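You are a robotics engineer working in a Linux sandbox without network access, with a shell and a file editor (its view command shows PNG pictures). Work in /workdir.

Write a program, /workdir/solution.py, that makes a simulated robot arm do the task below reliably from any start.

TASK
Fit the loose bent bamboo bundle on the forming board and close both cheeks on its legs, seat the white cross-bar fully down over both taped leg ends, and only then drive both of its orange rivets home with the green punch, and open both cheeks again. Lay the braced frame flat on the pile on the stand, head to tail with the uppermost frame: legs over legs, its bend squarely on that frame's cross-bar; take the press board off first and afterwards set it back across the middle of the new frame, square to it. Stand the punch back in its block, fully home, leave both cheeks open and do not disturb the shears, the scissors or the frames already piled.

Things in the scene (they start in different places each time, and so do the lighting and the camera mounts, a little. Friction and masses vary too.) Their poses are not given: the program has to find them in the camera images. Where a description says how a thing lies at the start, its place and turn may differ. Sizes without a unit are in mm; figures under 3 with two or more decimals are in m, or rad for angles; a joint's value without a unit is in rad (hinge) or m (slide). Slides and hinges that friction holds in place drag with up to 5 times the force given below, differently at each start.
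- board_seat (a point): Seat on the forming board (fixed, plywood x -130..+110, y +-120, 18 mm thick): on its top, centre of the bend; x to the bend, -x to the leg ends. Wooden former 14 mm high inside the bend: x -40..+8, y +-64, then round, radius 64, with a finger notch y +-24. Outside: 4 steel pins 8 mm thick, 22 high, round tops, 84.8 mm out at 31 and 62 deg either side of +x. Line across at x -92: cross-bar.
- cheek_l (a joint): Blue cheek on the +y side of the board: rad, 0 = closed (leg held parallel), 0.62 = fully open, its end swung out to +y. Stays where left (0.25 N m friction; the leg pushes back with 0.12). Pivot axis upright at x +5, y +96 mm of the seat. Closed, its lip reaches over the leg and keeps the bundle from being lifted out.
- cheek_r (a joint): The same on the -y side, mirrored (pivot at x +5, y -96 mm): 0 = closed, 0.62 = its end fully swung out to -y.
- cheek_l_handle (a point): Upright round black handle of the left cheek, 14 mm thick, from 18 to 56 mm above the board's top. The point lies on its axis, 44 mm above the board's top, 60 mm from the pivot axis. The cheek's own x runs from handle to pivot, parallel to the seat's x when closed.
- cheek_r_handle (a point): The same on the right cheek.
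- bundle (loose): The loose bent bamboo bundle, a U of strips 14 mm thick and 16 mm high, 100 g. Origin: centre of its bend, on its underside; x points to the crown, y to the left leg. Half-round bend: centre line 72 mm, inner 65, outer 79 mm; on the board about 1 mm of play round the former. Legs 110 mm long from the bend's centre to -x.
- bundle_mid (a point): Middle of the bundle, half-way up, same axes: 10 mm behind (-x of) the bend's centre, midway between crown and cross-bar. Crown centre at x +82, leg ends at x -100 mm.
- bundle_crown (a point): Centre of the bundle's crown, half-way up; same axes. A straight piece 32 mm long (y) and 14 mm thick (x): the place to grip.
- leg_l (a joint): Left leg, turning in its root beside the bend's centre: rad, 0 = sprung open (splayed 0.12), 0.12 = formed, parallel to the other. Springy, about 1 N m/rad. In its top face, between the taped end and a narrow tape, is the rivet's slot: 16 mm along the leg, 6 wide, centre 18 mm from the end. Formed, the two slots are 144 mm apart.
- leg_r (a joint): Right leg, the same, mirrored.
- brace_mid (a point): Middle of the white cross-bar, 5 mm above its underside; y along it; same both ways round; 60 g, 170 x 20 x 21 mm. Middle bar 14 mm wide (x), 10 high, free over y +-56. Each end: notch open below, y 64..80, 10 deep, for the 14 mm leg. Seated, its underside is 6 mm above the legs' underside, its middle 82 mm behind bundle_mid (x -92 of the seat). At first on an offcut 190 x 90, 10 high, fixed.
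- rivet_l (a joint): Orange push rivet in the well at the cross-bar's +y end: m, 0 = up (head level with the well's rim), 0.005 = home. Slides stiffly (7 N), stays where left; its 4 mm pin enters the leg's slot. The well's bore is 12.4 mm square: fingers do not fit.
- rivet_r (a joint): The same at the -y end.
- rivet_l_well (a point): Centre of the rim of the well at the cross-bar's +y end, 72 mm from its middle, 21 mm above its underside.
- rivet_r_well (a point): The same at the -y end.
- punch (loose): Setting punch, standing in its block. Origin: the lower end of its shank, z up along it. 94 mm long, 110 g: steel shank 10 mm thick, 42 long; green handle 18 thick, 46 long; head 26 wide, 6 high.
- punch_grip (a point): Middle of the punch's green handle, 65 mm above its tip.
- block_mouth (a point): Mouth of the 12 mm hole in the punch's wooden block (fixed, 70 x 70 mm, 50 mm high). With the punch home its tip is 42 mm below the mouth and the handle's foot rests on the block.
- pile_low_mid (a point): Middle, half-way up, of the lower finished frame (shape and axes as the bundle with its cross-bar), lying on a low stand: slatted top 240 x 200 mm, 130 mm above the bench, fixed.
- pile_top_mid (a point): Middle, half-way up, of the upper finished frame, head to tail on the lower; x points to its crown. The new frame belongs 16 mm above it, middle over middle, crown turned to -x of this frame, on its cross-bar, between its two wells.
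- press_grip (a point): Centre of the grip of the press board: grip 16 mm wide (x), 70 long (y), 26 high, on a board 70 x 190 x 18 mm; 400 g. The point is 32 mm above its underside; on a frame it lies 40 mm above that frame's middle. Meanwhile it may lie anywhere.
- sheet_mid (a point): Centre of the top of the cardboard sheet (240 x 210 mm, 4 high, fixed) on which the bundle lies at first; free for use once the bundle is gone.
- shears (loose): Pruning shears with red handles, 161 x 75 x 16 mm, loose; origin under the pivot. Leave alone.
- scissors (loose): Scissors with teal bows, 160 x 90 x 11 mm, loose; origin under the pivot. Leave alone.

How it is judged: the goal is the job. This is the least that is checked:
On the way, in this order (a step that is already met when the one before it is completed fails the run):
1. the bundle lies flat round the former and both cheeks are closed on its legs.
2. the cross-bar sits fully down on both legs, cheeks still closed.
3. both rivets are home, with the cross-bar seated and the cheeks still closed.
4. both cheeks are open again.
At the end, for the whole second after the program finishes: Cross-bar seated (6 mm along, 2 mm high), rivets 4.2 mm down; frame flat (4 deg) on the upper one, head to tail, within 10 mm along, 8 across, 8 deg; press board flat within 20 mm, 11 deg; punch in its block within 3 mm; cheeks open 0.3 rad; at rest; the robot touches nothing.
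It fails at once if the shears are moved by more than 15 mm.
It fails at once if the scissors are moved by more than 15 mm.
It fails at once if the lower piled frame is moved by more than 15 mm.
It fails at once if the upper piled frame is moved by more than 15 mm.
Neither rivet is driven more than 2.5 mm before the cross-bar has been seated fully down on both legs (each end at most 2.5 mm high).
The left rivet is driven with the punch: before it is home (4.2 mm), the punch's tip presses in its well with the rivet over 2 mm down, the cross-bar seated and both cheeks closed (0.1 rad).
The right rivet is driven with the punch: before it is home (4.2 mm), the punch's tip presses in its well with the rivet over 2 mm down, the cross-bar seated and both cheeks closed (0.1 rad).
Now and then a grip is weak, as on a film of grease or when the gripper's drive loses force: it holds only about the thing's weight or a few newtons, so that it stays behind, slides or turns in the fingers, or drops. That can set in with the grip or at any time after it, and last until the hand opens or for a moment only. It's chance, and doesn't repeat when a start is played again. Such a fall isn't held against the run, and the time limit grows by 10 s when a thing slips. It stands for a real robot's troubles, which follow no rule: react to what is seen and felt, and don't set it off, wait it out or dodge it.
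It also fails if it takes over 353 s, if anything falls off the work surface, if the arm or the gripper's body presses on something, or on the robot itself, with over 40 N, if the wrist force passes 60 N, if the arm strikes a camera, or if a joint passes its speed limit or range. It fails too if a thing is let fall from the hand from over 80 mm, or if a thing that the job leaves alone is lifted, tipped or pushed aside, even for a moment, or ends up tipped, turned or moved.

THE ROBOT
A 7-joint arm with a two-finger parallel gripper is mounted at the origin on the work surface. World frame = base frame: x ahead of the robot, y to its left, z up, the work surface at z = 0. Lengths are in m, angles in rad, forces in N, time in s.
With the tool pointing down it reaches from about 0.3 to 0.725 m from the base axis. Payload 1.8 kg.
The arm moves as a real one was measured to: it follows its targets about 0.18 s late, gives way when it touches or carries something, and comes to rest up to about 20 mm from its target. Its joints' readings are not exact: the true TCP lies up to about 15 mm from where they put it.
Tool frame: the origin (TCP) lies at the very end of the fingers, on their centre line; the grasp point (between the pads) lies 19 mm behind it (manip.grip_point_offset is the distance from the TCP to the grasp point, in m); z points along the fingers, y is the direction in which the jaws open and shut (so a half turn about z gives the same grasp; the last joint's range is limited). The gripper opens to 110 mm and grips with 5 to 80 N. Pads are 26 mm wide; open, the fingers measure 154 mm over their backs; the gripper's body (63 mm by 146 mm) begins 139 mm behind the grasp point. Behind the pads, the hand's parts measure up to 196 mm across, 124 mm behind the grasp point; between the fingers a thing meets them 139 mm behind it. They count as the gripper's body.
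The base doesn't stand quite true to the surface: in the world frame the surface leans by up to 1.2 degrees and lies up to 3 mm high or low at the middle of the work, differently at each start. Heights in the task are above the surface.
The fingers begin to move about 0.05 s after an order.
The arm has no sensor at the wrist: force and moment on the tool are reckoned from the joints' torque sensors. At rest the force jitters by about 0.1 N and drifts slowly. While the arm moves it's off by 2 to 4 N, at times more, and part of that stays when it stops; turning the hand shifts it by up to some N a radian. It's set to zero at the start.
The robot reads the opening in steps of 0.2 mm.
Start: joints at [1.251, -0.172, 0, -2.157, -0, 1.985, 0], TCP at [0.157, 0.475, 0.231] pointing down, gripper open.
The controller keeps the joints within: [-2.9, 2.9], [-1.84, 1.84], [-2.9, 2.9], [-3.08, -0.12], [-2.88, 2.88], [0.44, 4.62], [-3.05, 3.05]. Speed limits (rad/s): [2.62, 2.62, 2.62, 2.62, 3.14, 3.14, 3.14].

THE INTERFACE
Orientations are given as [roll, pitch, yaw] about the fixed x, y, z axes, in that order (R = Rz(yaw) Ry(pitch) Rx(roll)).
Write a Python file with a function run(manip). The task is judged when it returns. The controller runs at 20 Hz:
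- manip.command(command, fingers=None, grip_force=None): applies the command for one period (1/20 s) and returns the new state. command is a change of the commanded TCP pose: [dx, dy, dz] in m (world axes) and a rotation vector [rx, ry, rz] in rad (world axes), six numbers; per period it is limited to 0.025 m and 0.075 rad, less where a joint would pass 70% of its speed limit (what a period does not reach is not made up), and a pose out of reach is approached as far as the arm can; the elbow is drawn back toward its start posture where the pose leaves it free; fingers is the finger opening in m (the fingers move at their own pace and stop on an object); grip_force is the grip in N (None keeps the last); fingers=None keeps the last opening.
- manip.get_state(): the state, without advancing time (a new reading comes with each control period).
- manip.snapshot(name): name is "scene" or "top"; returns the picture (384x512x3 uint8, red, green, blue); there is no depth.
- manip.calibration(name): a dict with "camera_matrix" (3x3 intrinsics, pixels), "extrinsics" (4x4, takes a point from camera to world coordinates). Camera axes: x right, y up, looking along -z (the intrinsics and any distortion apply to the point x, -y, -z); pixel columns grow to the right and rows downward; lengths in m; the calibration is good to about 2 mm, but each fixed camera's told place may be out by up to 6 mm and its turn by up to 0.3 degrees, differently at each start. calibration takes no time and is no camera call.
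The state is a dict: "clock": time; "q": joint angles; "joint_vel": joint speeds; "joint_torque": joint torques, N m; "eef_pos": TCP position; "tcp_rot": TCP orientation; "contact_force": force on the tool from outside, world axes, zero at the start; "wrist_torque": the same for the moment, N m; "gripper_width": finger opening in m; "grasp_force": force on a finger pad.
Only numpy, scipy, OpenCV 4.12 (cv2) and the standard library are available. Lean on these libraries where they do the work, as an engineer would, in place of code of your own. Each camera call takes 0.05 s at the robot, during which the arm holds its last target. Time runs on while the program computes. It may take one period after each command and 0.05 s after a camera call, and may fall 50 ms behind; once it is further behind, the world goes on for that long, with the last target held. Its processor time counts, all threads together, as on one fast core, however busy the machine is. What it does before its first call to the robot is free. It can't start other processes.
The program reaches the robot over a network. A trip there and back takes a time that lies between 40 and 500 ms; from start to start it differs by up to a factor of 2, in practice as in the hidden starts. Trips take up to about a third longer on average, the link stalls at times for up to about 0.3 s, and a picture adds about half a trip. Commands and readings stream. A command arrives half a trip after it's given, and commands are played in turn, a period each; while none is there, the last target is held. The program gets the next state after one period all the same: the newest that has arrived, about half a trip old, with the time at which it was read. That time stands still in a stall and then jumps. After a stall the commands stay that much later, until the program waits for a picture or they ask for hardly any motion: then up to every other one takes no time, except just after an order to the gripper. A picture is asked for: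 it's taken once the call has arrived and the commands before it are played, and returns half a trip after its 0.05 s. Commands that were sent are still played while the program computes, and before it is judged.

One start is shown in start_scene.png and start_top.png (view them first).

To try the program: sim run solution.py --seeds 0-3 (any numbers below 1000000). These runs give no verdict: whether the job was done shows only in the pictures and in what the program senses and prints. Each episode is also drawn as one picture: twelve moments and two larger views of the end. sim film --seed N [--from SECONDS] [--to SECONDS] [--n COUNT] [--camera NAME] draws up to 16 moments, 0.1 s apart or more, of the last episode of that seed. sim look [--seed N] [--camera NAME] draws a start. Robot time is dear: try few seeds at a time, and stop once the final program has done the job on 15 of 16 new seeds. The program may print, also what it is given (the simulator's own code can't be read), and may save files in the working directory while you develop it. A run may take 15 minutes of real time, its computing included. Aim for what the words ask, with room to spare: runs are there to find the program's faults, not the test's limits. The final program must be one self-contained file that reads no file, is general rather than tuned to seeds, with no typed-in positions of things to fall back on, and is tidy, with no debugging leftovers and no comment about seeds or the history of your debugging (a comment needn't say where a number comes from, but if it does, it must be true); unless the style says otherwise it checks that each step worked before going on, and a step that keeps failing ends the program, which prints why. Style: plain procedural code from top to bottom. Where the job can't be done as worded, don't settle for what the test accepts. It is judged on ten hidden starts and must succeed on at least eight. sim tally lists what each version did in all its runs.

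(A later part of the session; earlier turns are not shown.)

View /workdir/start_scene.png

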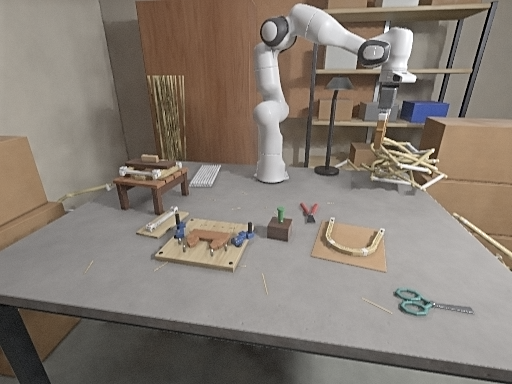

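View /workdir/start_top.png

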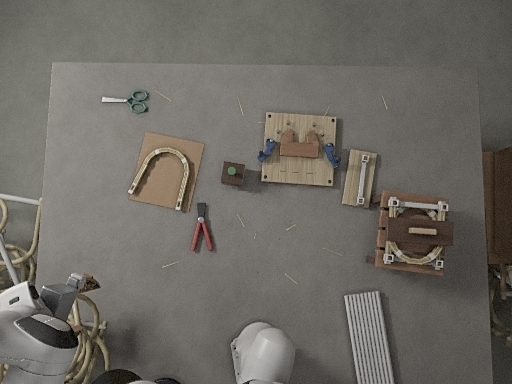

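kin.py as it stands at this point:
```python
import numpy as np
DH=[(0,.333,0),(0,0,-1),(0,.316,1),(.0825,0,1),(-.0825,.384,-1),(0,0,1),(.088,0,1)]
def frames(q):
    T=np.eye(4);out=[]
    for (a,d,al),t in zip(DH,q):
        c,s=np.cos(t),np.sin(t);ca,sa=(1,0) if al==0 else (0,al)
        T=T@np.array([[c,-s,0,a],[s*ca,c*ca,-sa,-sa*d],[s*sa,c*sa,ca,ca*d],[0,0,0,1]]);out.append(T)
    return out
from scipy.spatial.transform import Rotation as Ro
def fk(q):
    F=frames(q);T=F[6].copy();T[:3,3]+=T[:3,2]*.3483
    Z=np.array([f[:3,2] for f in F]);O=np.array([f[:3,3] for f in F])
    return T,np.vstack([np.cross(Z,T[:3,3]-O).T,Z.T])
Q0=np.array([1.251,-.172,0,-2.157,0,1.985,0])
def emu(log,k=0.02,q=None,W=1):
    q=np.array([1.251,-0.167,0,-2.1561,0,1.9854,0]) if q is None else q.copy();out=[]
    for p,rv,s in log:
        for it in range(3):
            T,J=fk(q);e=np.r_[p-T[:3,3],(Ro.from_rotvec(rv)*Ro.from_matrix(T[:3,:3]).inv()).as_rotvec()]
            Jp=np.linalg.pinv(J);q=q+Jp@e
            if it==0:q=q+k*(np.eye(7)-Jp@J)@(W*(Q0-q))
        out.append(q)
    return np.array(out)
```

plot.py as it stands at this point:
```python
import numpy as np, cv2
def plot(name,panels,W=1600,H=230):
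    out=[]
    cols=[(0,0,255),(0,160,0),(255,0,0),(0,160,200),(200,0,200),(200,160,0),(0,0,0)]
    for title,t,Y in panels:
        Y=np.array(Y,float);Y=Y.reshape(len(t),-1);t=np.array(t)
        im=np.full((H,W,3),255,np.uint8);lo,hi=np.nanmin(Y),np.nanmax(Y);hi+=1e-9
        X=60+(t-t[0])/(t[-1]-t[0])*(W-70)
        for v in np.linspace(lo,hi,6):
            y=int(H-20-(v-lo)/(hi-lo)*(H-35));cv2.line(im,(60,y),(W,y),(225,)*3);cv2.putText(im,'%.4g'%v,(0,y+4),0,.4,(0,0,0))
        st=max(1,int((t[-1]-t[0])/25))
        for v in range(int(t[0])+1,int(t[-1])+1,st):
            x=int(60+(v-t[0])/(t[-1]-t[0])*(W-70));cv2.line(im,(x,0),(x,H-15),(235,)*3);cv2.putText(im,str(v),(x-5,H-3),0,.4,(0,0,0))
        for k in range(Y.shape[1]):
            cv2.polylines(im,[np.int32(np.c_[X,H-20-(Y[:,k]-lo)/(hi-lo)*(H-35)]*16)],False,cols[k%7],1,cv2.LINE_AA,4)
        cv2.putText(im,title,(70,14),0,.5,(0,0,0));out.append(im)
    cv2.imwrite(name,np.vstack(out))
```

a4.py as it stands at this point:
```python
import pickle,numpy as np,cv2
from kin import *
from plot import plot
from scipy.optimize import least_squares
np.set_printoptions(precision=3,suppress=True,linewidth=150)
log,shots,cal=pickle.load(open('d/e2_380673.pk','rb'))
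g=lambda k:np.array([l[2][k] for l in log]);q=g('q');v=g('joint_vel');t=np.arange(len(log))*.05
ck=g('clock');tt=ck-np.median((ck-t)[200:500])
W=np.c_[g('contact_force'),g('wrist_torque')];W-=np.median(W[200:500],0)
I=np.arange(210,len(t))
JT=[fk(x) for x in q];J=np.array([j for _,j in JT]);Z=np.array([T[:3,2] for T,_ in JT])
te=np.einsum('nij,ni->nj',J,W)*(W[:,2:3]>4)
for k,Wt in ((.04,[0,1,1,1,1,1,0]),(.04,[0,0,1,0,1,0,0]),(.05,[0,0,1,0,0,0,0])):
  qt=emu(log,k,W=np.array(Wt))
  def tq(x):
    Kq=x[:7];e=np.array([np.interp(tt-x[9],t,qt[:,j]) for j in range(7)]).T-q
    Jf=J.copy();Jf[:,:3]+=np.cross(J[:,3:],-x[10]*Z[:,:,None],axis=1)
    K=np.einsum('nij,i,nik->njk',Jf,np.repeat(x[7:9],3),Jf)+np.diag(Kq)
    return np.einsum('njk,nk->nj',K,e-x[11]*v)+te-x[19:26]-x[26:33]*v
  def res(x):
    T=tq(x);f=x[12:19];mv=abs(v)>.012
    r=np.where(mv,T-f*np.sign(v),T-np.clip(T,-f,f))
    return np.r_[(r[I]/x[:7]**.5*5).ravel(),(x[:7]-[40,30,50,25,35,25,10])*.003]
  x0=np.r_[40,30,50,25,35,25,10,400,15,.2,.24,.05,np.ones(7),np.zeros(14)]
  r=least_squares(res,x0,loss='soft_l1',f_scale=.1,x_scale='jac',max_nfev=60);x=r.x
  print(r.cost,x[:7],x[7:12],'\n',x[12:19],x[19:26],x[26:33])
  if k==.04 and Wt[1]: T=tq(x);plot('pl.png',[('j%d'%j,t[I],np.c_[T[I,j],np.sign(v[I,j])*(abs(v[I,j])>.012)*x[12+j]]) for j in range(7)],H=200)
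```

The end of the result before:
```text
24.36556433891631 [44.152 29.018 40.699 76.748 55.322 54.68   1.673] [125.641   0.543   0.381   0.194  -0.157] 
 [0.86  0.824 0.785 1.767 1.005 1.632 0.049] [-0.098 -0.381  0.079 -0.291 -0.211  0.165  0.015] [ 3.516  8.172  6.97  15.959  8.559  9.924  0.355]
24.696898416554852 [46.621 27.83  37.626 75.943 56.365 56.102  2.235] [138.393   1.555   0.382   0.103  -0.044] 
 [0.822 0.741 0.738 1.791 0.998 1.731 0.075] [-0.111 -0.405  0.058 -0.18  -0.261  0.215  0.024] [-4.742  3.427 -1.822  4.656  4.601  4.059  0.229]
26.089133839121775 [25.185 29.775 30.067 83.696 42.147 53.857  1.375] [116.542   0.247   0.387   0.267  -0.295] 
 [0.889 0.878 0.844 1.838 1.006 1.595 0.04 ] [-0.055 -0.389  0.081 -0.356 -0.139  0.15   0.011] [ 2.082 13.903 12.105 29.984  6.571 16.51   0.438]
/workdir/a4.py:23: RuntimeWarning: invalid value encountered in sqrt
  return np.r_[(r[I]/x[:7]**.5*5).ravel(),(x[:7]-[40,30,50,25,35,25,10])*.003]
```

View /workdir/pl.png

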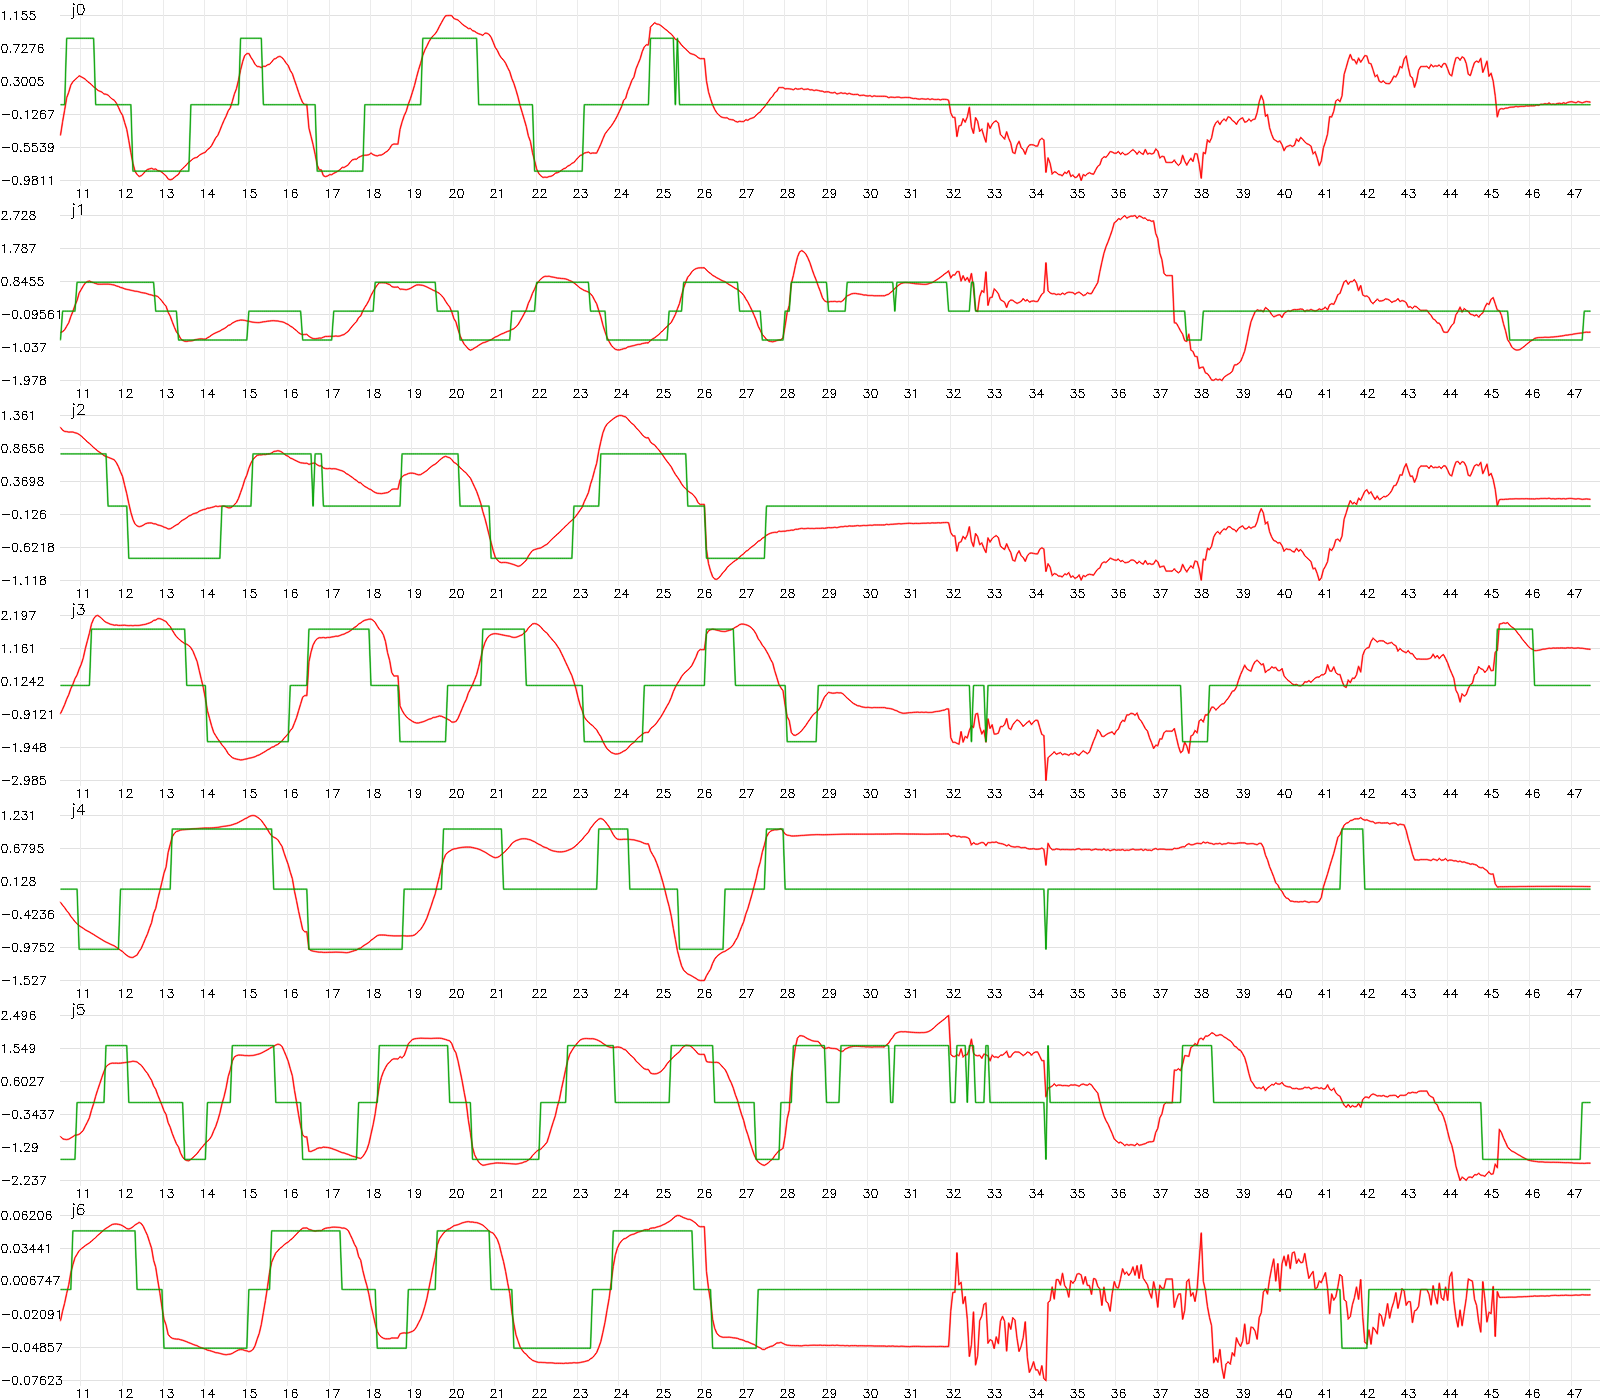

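```bash
cd /workdir; which gcc cc g++ clang; cat > a5.py <<'E'
import pickle,numpy as np,cv2,sys
from kin import *
from plot import plot
from scipy.optimize import least_squares
np.set_printoptions(precision=3,suppress=True,linewidth=150)
def load(f,a,b):
    log,shots,cal=pickle.load(open(f,'rb'))
    g=lambda k:np.array([l[2][k] for l in log]);q=g('q');t=np.arange(len(log))*.05
    ck=g('clock');tt=ck-np.median((ck-t)[a:b])
    W=np.c_[g('contact_force'),g('wrist_torque')];W-=np.median(W[a:a+250],0)
    qs=[emu(log,k,W=np.array(w)) for k,w in ((.04,[0,1,1,1,1,1,0]),(.05,[0,1,1,1,1,1,0]),(.04,[0,0,1,0,0,0,0]))]
    u,ii=np.unique(tt,return_index=True);ii=ii[(ii>=a-3)&(ii<b+3)]
    rs=lambda X:np.array([np.interp(t[a:b],tt[ii],X[ii,j]) for j in range(X.shape[1])]).T
    q=rs(q);W=rs(W);JT=[fk(x) for x in q];J=np.array([j for _,j in JT]);Z=np.array([T[:3,2] for T,_ in JT])
    te=np.einsum('nij,ni->nj',J,W)*(W[:,2:3]>5)
    return dict(t=t,a=a,b=b,q=q,J=J,Z=Z,te=te,qs=qs)
def sim(X,d,dl):
    n=len(X);Kq=np.exp(X[:,:7]);Kx=np.exp(np.repeat(X[:,7:9],3,1));f=np.exp(X[:,9:16]);b=X[:,16:23];D=np.exp(X[:,23:30]);Dx=np.exp(np.repeat(X[:,30:32],3,1))
    q=np.tile(d['q'][0],(n,1));out=[];h=.05;v=0*q
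    for i in range(len(d['q'])):
        u=d['a']+i-X[:,dl]/h;i0=np.floor(u).astype(int);w=(u-i0)[:,None]
        Q=[s[i0]*(1-w)+s[i0+1]*w for s in d['qs']];qt=Q[0]+X[:,33:34]*(Q[1]-Q[0])+X[:,34:35]*(Q[2]-Q[0])
        J=np.tile(d['J'][i],(n,1,1));J[:,:3]+=np.cross(d['J'][i][3:],-d['Z'][i][:,None],axis=0)*X[:,32,None,None]
        K=np.einsum('nij,ni,nik->njk',J,Kx,J)+Kq[:,:,None]*np.eye(7)
        A=np.einsum('nij,ni,nik->njk',J,Dx,J)+D[:,:,None]*np.eye(7)+h*K
        T=np.einsum('njk,nk->nj',K,qt-q)-b+d['te'][i]
        for it in range(5):
            for j in range(7):
                r=T[:,j]-(A[:,j]*v).sum(1)+A[:,j,j]*v[:,j]
                v[:,j]=(r-np.clip(r,-f[:,j],f[:,j]))/A[:,j,j]
        q=q+h*v;out.append(q)
    return np.array(out)
if __name__=='__main__':
  ds=[load('d/e2_380673.pk',95,940),load('d/e1.pk',180,570)]
  x0=np.r_[np.log([40,30,50,25,35,25,10,400,15]),np.log([1,1,1,1,1,1,.4]),np.zeros(7),np.log([4,6,5,5,3,2,1,37,2]),.24,0,0,.3,.25]
  def R(X):
    o=[]
    for k,d in enumerate(ds):
        e=sim(X,d,35+k)-d['q'][:,None]
        o.append(np.concatenate([e*300,np.einsum('tij,tnj->tni',d['J'][:,:3],e)*1e3],2).transpose(1,0,2).reshape(len(X),-1))
    return np.hstack(o+[(X-x0)*2])
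  def jac(x):
    r=R(np.vstack([x,x+np.eye(len(x))*1e-3]));return ((r[1:]-r[0])/1e-3).T
  r=least_squares(lambda x:R(x[None])[0],x0,jac,loss='soft_l1',max_nfev=40);x=r.x;np.save('d/arm.npy',x)
  print(r.cost,np.std(r.fun),'Kq',np.exp(x[:7]),'Kx',np.exp(x[7:9]),'\nf',np.exp(x[9:16]),'b',x[16:23],'\nD',np.exp(x[23:32]),x[32:])
  P=[]
  for k,d in enumerate(ds):
    e=sim(x[None],d,35+k)[:,0]-d['q'];t=d['t'][d['a']:d['b']];P+=[('q',t,e*1e3),('x',t,np.einsum('tij,tj->ti',d['J'][:,:3],e)*1e3)]
  plot('pl.png',P)
E
time python3 a5.py
```

View /workdir/pl.png

```text
7023.527298357982 2.167201155051254 Kq [ 48.442  16.768  66.573 135.648  63.092  64.003  22.374] Kx [278.234  19.805] 
f [0.798 0.855 0.909 2.75  1.162 2.12  0.747] b [-0.134 -0.592  0.245 -0.161 -0.336  0.465  0.233] 
D [ 2.278  2.127  3.469 12.077  4.645  3.33   1.43   0.398  1.871] [ 0.162 -0.673 -0.05   0.347  0.268]
which: no gcc in (/usr/local/sbin:/usr/local/bin:/usr/sbin:/usr/bin:/sbin:/bin)
which: no cc in (/usr/local/sbin:/usr/local/bin:/usr/sbin:/usr/bin:/sbin:/bin)
which: no g++ in (/usr/local/sbin:/usr/local/bin:/usr/sbin:/usr/bin:/sbin:/bin)
which: no clang in (/usr/local/sbin:/usr/local/bin:/usr/sbin:/usr/bin:/sbin:/bin)

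real	0m34.652s
user	0m44.194s
sys	0m0.176s
```

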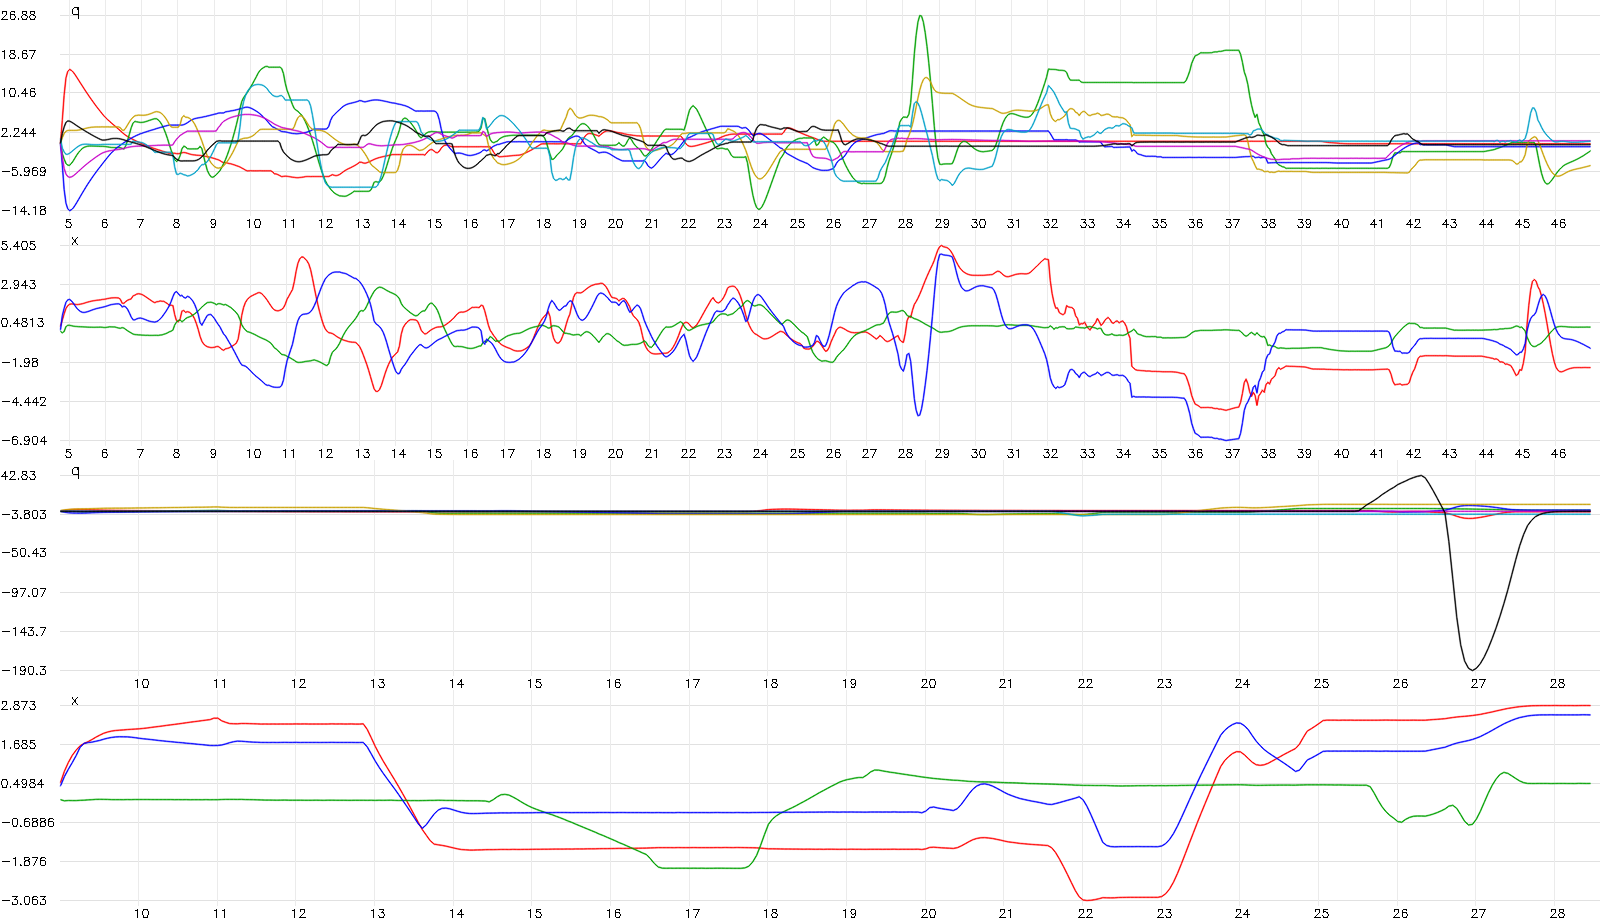

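```bash
cd /workdir; (cat ex.py; cat <<'E'
def run(manip):
    init(manip)
    go([.52,0.0,.2],1.57,2.5,0.0);hold(60)
    p0,R0=P
    for per,A in ((2,.02),(2,.035),(4,.015),(4,.025),(4,.035)):
        for i in range(160):
            t=i/20;sg=1 if i%per<per/2 else -1
            d=np.array([1,1,1])*.004*(1 if 2<=t<4 else -1 if 4<=t<6 else 0)
            step(p0+d,Ro.from_rotvec(sg*A*np.array([.8,1,.6]))*R0)
    save('e3')
E
) > e3.py; sim run e3.py --seeds 3; cat > a6.py <<'E'
import pickle,numpy as np,glob
from kin import *
from plot import plot
log,shots,cal=pickle.load(open(glob.glob('d/e3*')[0],'rb'));log=log[100:]
g=lambda k:np.array([l[2][k] for l in log]);q=g('q');t=np.arange(len(log))*.05
c=np.array([l[0] for l in log]);p=g('eef_pos')
plot('pl.png',[(str(k),t,np.c_[c[:,k]-c[0,k],p[:,k]-c[0,k]]*1e3) for k in range(3)]+[('q',t,(q-q[-1])*1e3),('rot',t,(Ro.from_euler('xyz',g('tcp_rot'))*Ro.from_rotvec(log[0][1]).inv()).as_rotvec()*1e3),('F',t,g('contact_force')),('ck',t,g('clock')-t)])
T,J=fk(q[-1]);print(np.linalg.pinv(J).round(2))
E
python3 a6.py
```

View /workdir/pl.png

```text
seed 3: ran (46.98 s)
  peaks (forces smoothed over 0.04 s; joint_speed as a share of its limit): {'wrist_N': 1.25, 'joint_speed': 0.29}
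seed 3 drawn, picture: /workdir/pics/film_5_3.png
1 run
[[ 0.    0.89 -0.   -0.22 -0.    0.03]
 [ 2.96 -0.03 -0.84  0.01  0.97  0.02]
 [-0.02  0.99  0.01 -0.35 -0.01 -0.02]
 [ 3.45 -0.04  1.67  0.01  1.34  0.02]
 [ 0.14  0.13 -0.06  1.07  0.03 -0.03]
 [-0.49  0.04 -2.51 -0.02 -1.37 -0.02]
 [-0.08  1.82  0.07 -1.07 -0.   -0.97]]
```

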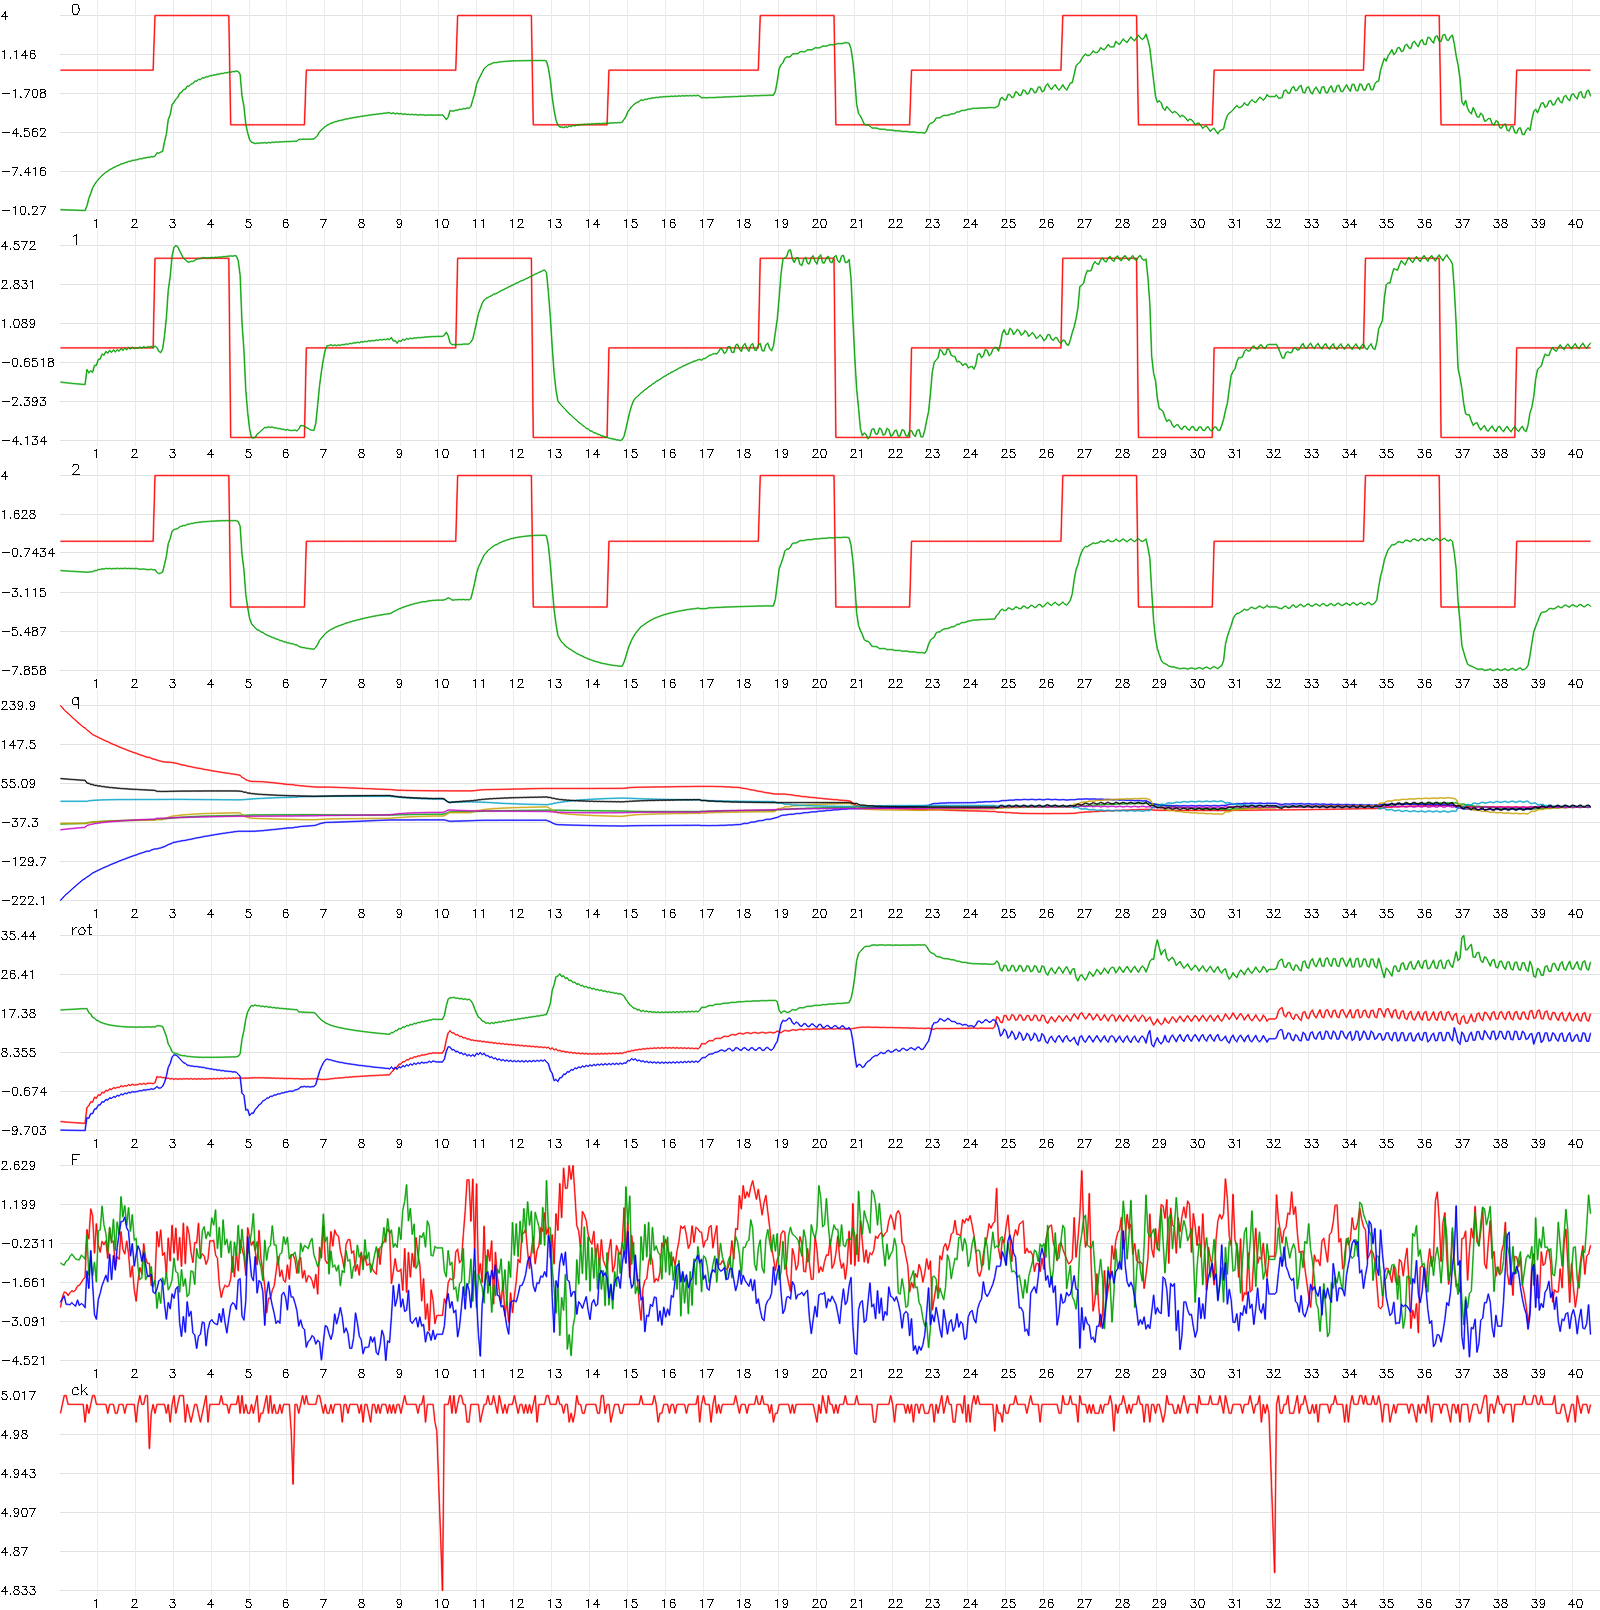

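```bash
cd /workdir; cat > cap.py <<'E'
import pickle
def run(manip):
    c={n:manip.calibration(n) for n in('scene','top')}
    im={n:[manip.snapshot(n) for i in range(2)] for n in c}
    pickle.dump((im,c),open('d/cap_%d.pk'%int(c['top']['extrinsics'][0,3]*1e5),'wb'))
E
sim run cap.py --seeds 0-15 | grep ran; python3 - <<'E'
import glob,pickle,cv2,numpy as np,os
L=[cv2.imread(f'd/look_{s}_top.png')[...,::-1].astype(float) for s in range(16)]
for f in glob.glob('d/cap_*'):
    im,c=pickle.load(open(f,'rb'));e=[abs(l-im['top'][0]).mean() for l in L];s=np.argmin(e);os.rename(f,f'd/s{s}.pk');print(s,f,round(min(e),2),c['top']['extrinsics'][:3,3].round(3))
im,c=pickle.load(open('d/s0.pk','rb'))
z=lambda a,x,y,w,h:cv2.resize(np.mean(a,0).astype(np.uint8)[y:y+h,x:x+w],None,fx=11,fy=11,interpolation=cv2.INTER_NEAREST)
cv2.imwrite('m0.png',np.vstack([z(im['top'],185,100,170,100),z(im['scene'],155,195,170,90)])[...,::-1])
E
```

View /workdir/m0.png

```text
seed 0: ran (2.09 s)
seed 1: ran (2.27 s)
seed 2: ran (2.07 s)
seed 3: ran (2.01 s)
seed 4: ran (1.95 s)
seed 5: ran (2.15 s)
seed 6: ran (2.09 s)
seed 7: ran (2.34 s)
seed 8: ran (2.2 s)
seed 9: ran (2.02 s)
seed 10: ran (2.26 s)
seed 11: ran (1.92 s)
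seed 12: ran (2.15 s)
seed 13: ran (2.18 s)
seed 14: ran (1.98 s)
seed 15: ran (2.08 s)
2 d/cap_33552.pk 3.03 [0.336 0.026 1.289]
11 d/cap_32554.pk 2.72 [0.326 0.028 1.291]
5 d/cap_33905.pk 2.88 [0.339 0.017 1.275]
7 d/cap_31354.pk 2.77 [ 0.314 -0.003  1.268]
12 d/cap_33143.pk 2.73 [0.331 0.046 1.277]
0 d/cap_34657.pk 2.77 [0.347 0.003 1.266]
6 d/cap_38399.pk 2.95 [0.384 0.009 1.282]
14 d/cap_34796.pk 3.01 [0.348 0.037 1.28 ]
3 d/cap_32752.pk 2.85 [0.328 0.02  1.285]
8 d/cap_36950.pk 3.11 [0.37  0.038 1.281]
1 d/cap_34993.pk 2.83 [0.35  0.029 1.287]
13 d/cap_37793.pk 3.0 [0.378 0.017 1.293]
15 d/cap_33144.pk 2.71 [0.331 0.012 1.287]
10 d/cap_38306.pk 2.97 [0.383 0.008 1.298]
9 d/cap_35634.pk 2.77 [0.356 0.036 1.29 ]
4 d/cap_34485.pk 2.86 [0.345 0.019 1.293]
```

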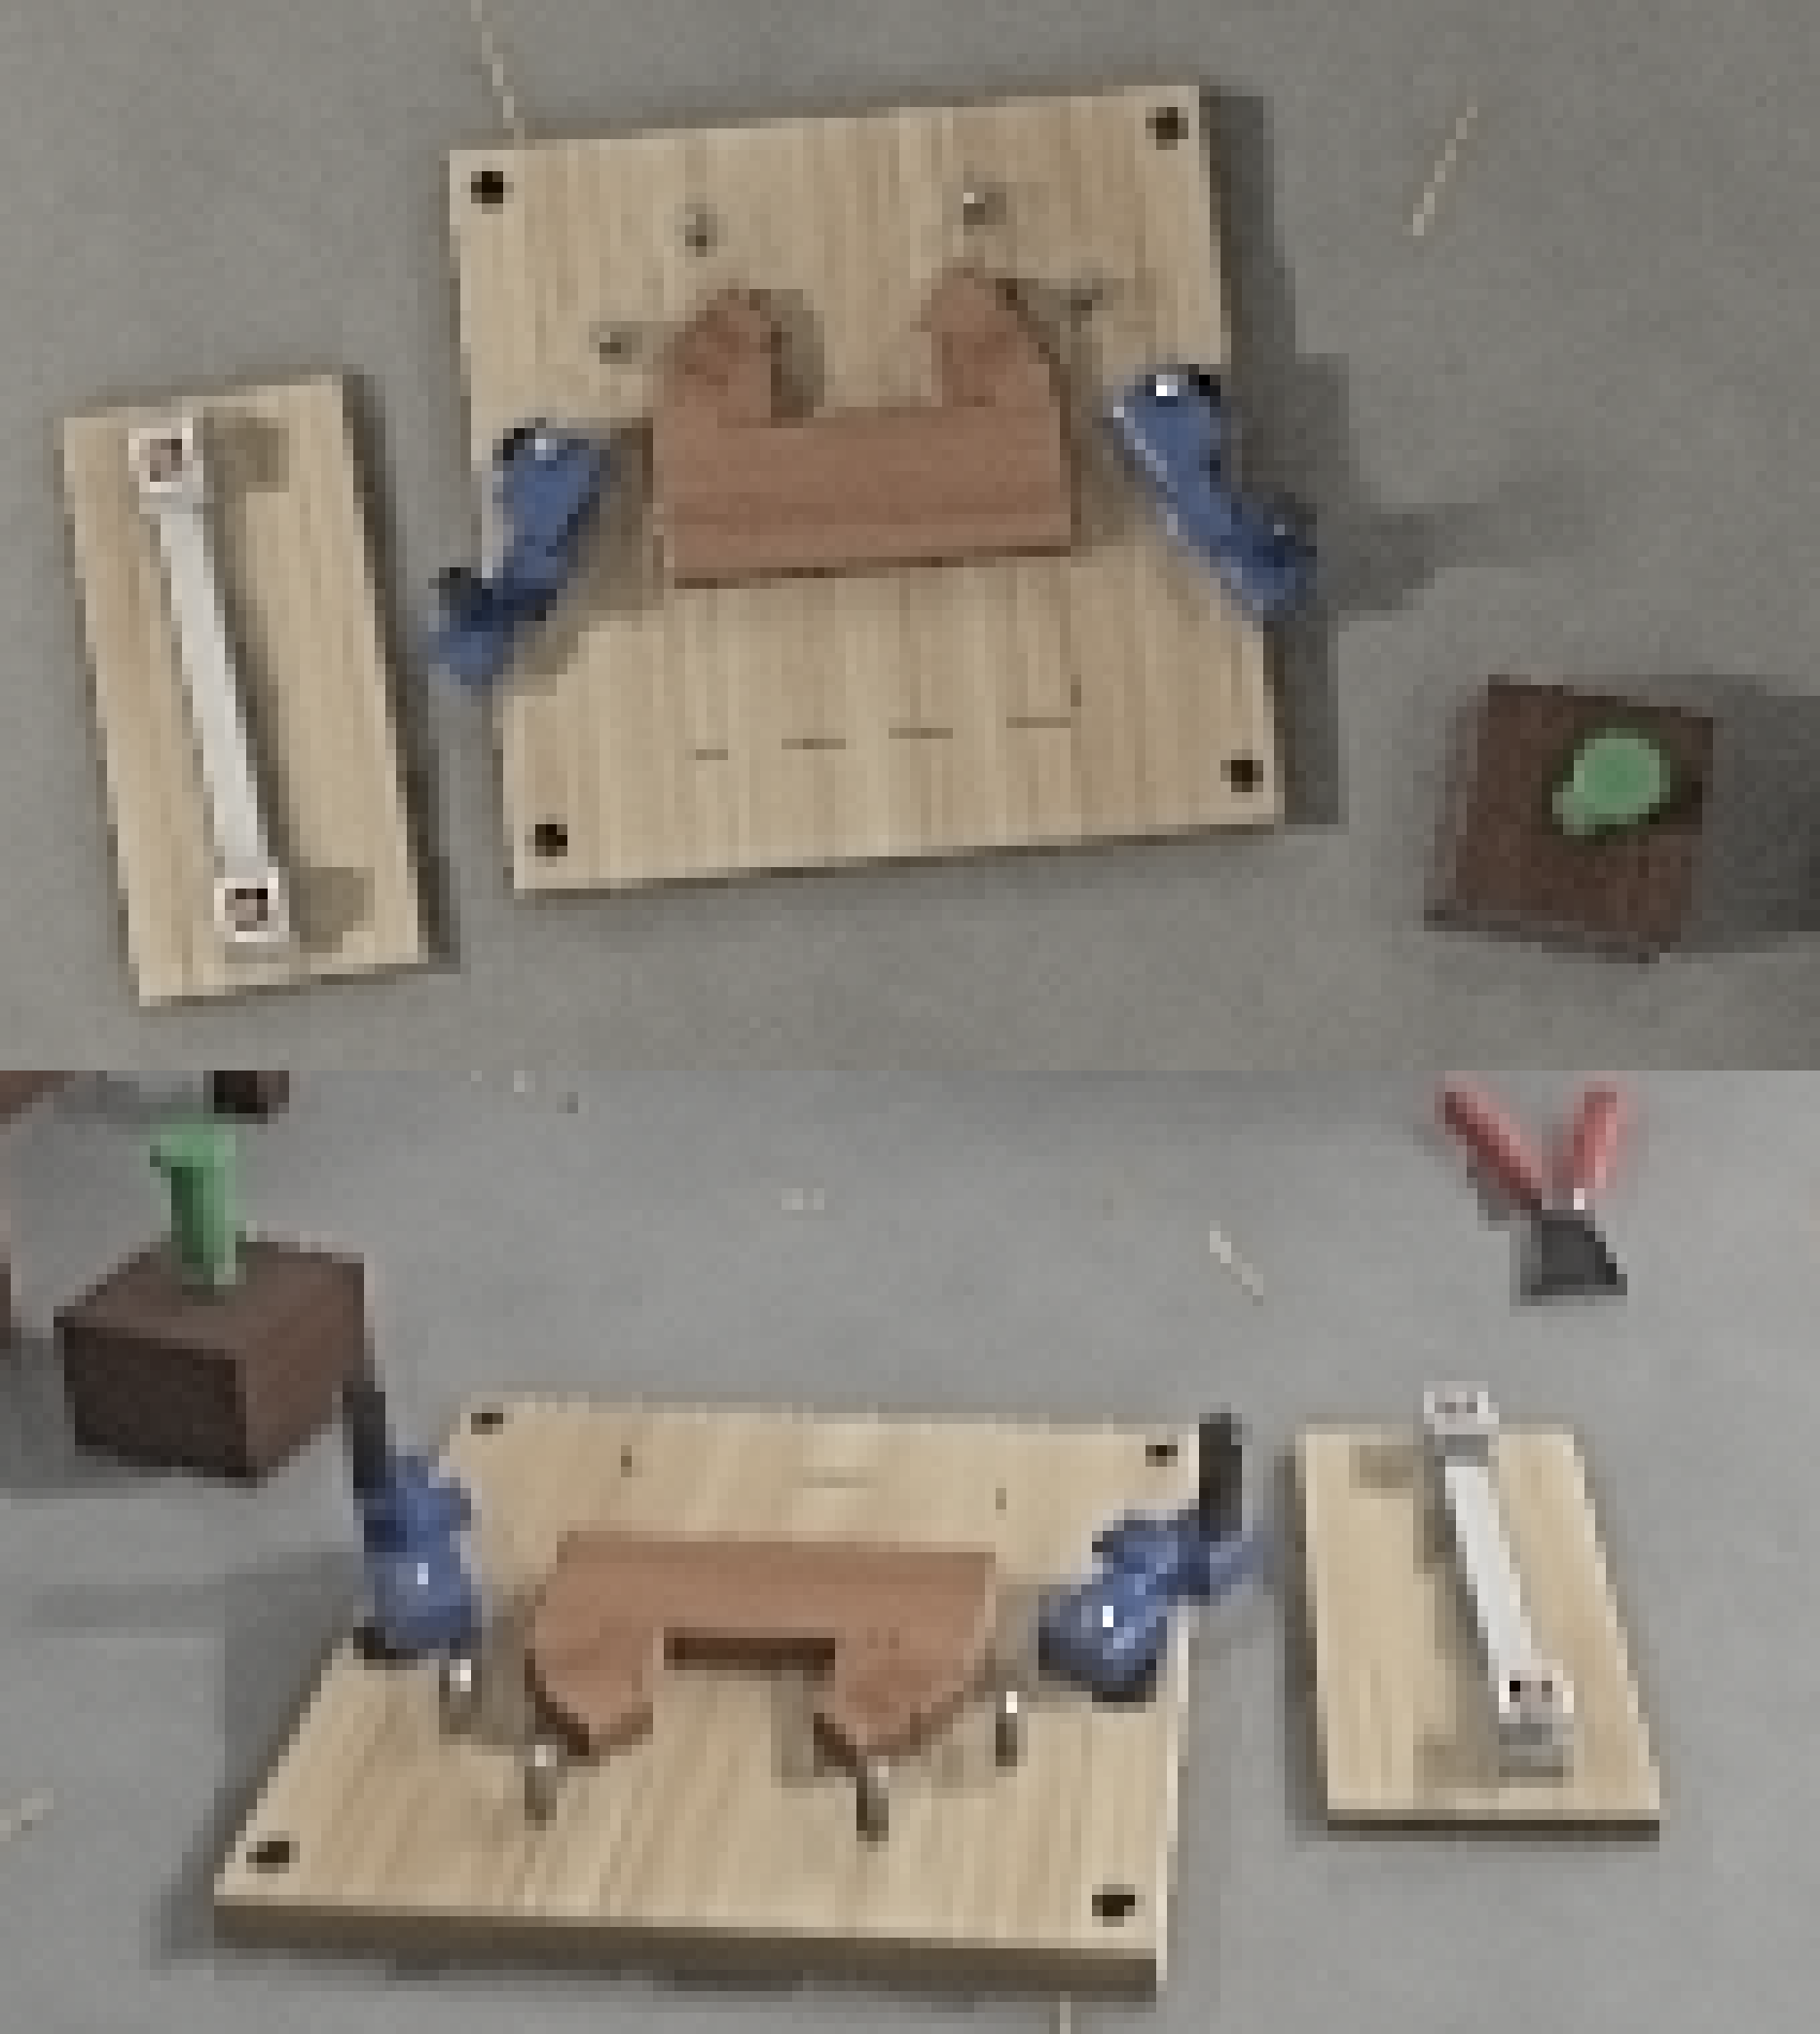

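```bash
cd /workdir; cat > v0.py <<'E'
import numpy as np, cv2, pickle
from scipy.spatial.transform import Rotation as Ro
def load(s):
    im,c=pickle.load(open(f'd/s{s}.pk','rb'))
    return {n:np.mean(im[n],0).astype(np.float32) for n in im},{n:(c[n]['camera_matrix'],c[n]['extrinsics']@np.diag([1,-1,-1,1.])) for n in c}
def proj(cam,P):
    K,E=cam;c=(P-E[:3,3])@E[:3,:3];return c[...,:2]/c[...,2:]*K[0,0]+K[:2,2]
def ortho(im,cam,T,xr,yr,z,res):
    x,y=np.meshgrid(np.arange(xr[1],xr[0],-res),np.arange(yr[1],yr[0],-res),indexing='ij')
    u=proj(cam,np.stack([x,y,0*x+z],-1)@T[:3,:3].T+T[:3,3]).astype(np.float32)
    return cv2.remap(im,u[...,0],u[...,1],cv2.INTER_CUBIC)
if __name__=='__main__':
    o=[]
    for s in (0,1,2,3):
        im,c=load(s)
        o.append(ortho(im['top'],c['top'],np.eye(4),(.2,.85),(-.62,.62),.018,.00125))
    cv2.imwrite('m0.png',np.vstack([np.hstack(o[:2]),np.hstack(o[2:])])[...,::-1].clip(0,255).astype(np.uint8))
    im,c=load(0);a=im['top']
    for n,(x,y) in dict(table=(300,220),ply=(265,165),former=(265,147),sheet=(135,230),bar=(205,163),green=(336,172),block=(328,182),press=(385,208),grip=(410,208),blue=(294,141),stand=(400,245)).items():print(n,a[y,x])
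E
python3 v0.py
```

View /workdir/m0.png

```text
table [129. 127. 121.]
ply [182.  166.5 141.5]
former [128.5  97.5  77.5]
sheet [178.5 147.5 120.5]
bar [205.  201.5 194. ]
green [ 85.  122.5  88.5]
block [72.  56.  47.5]
press [79.5 63.  54.5]
grip [164.  142.  122.5]
blue [ 72.5  87.  117.5]
stand [108.5  82.5  65. ]
```

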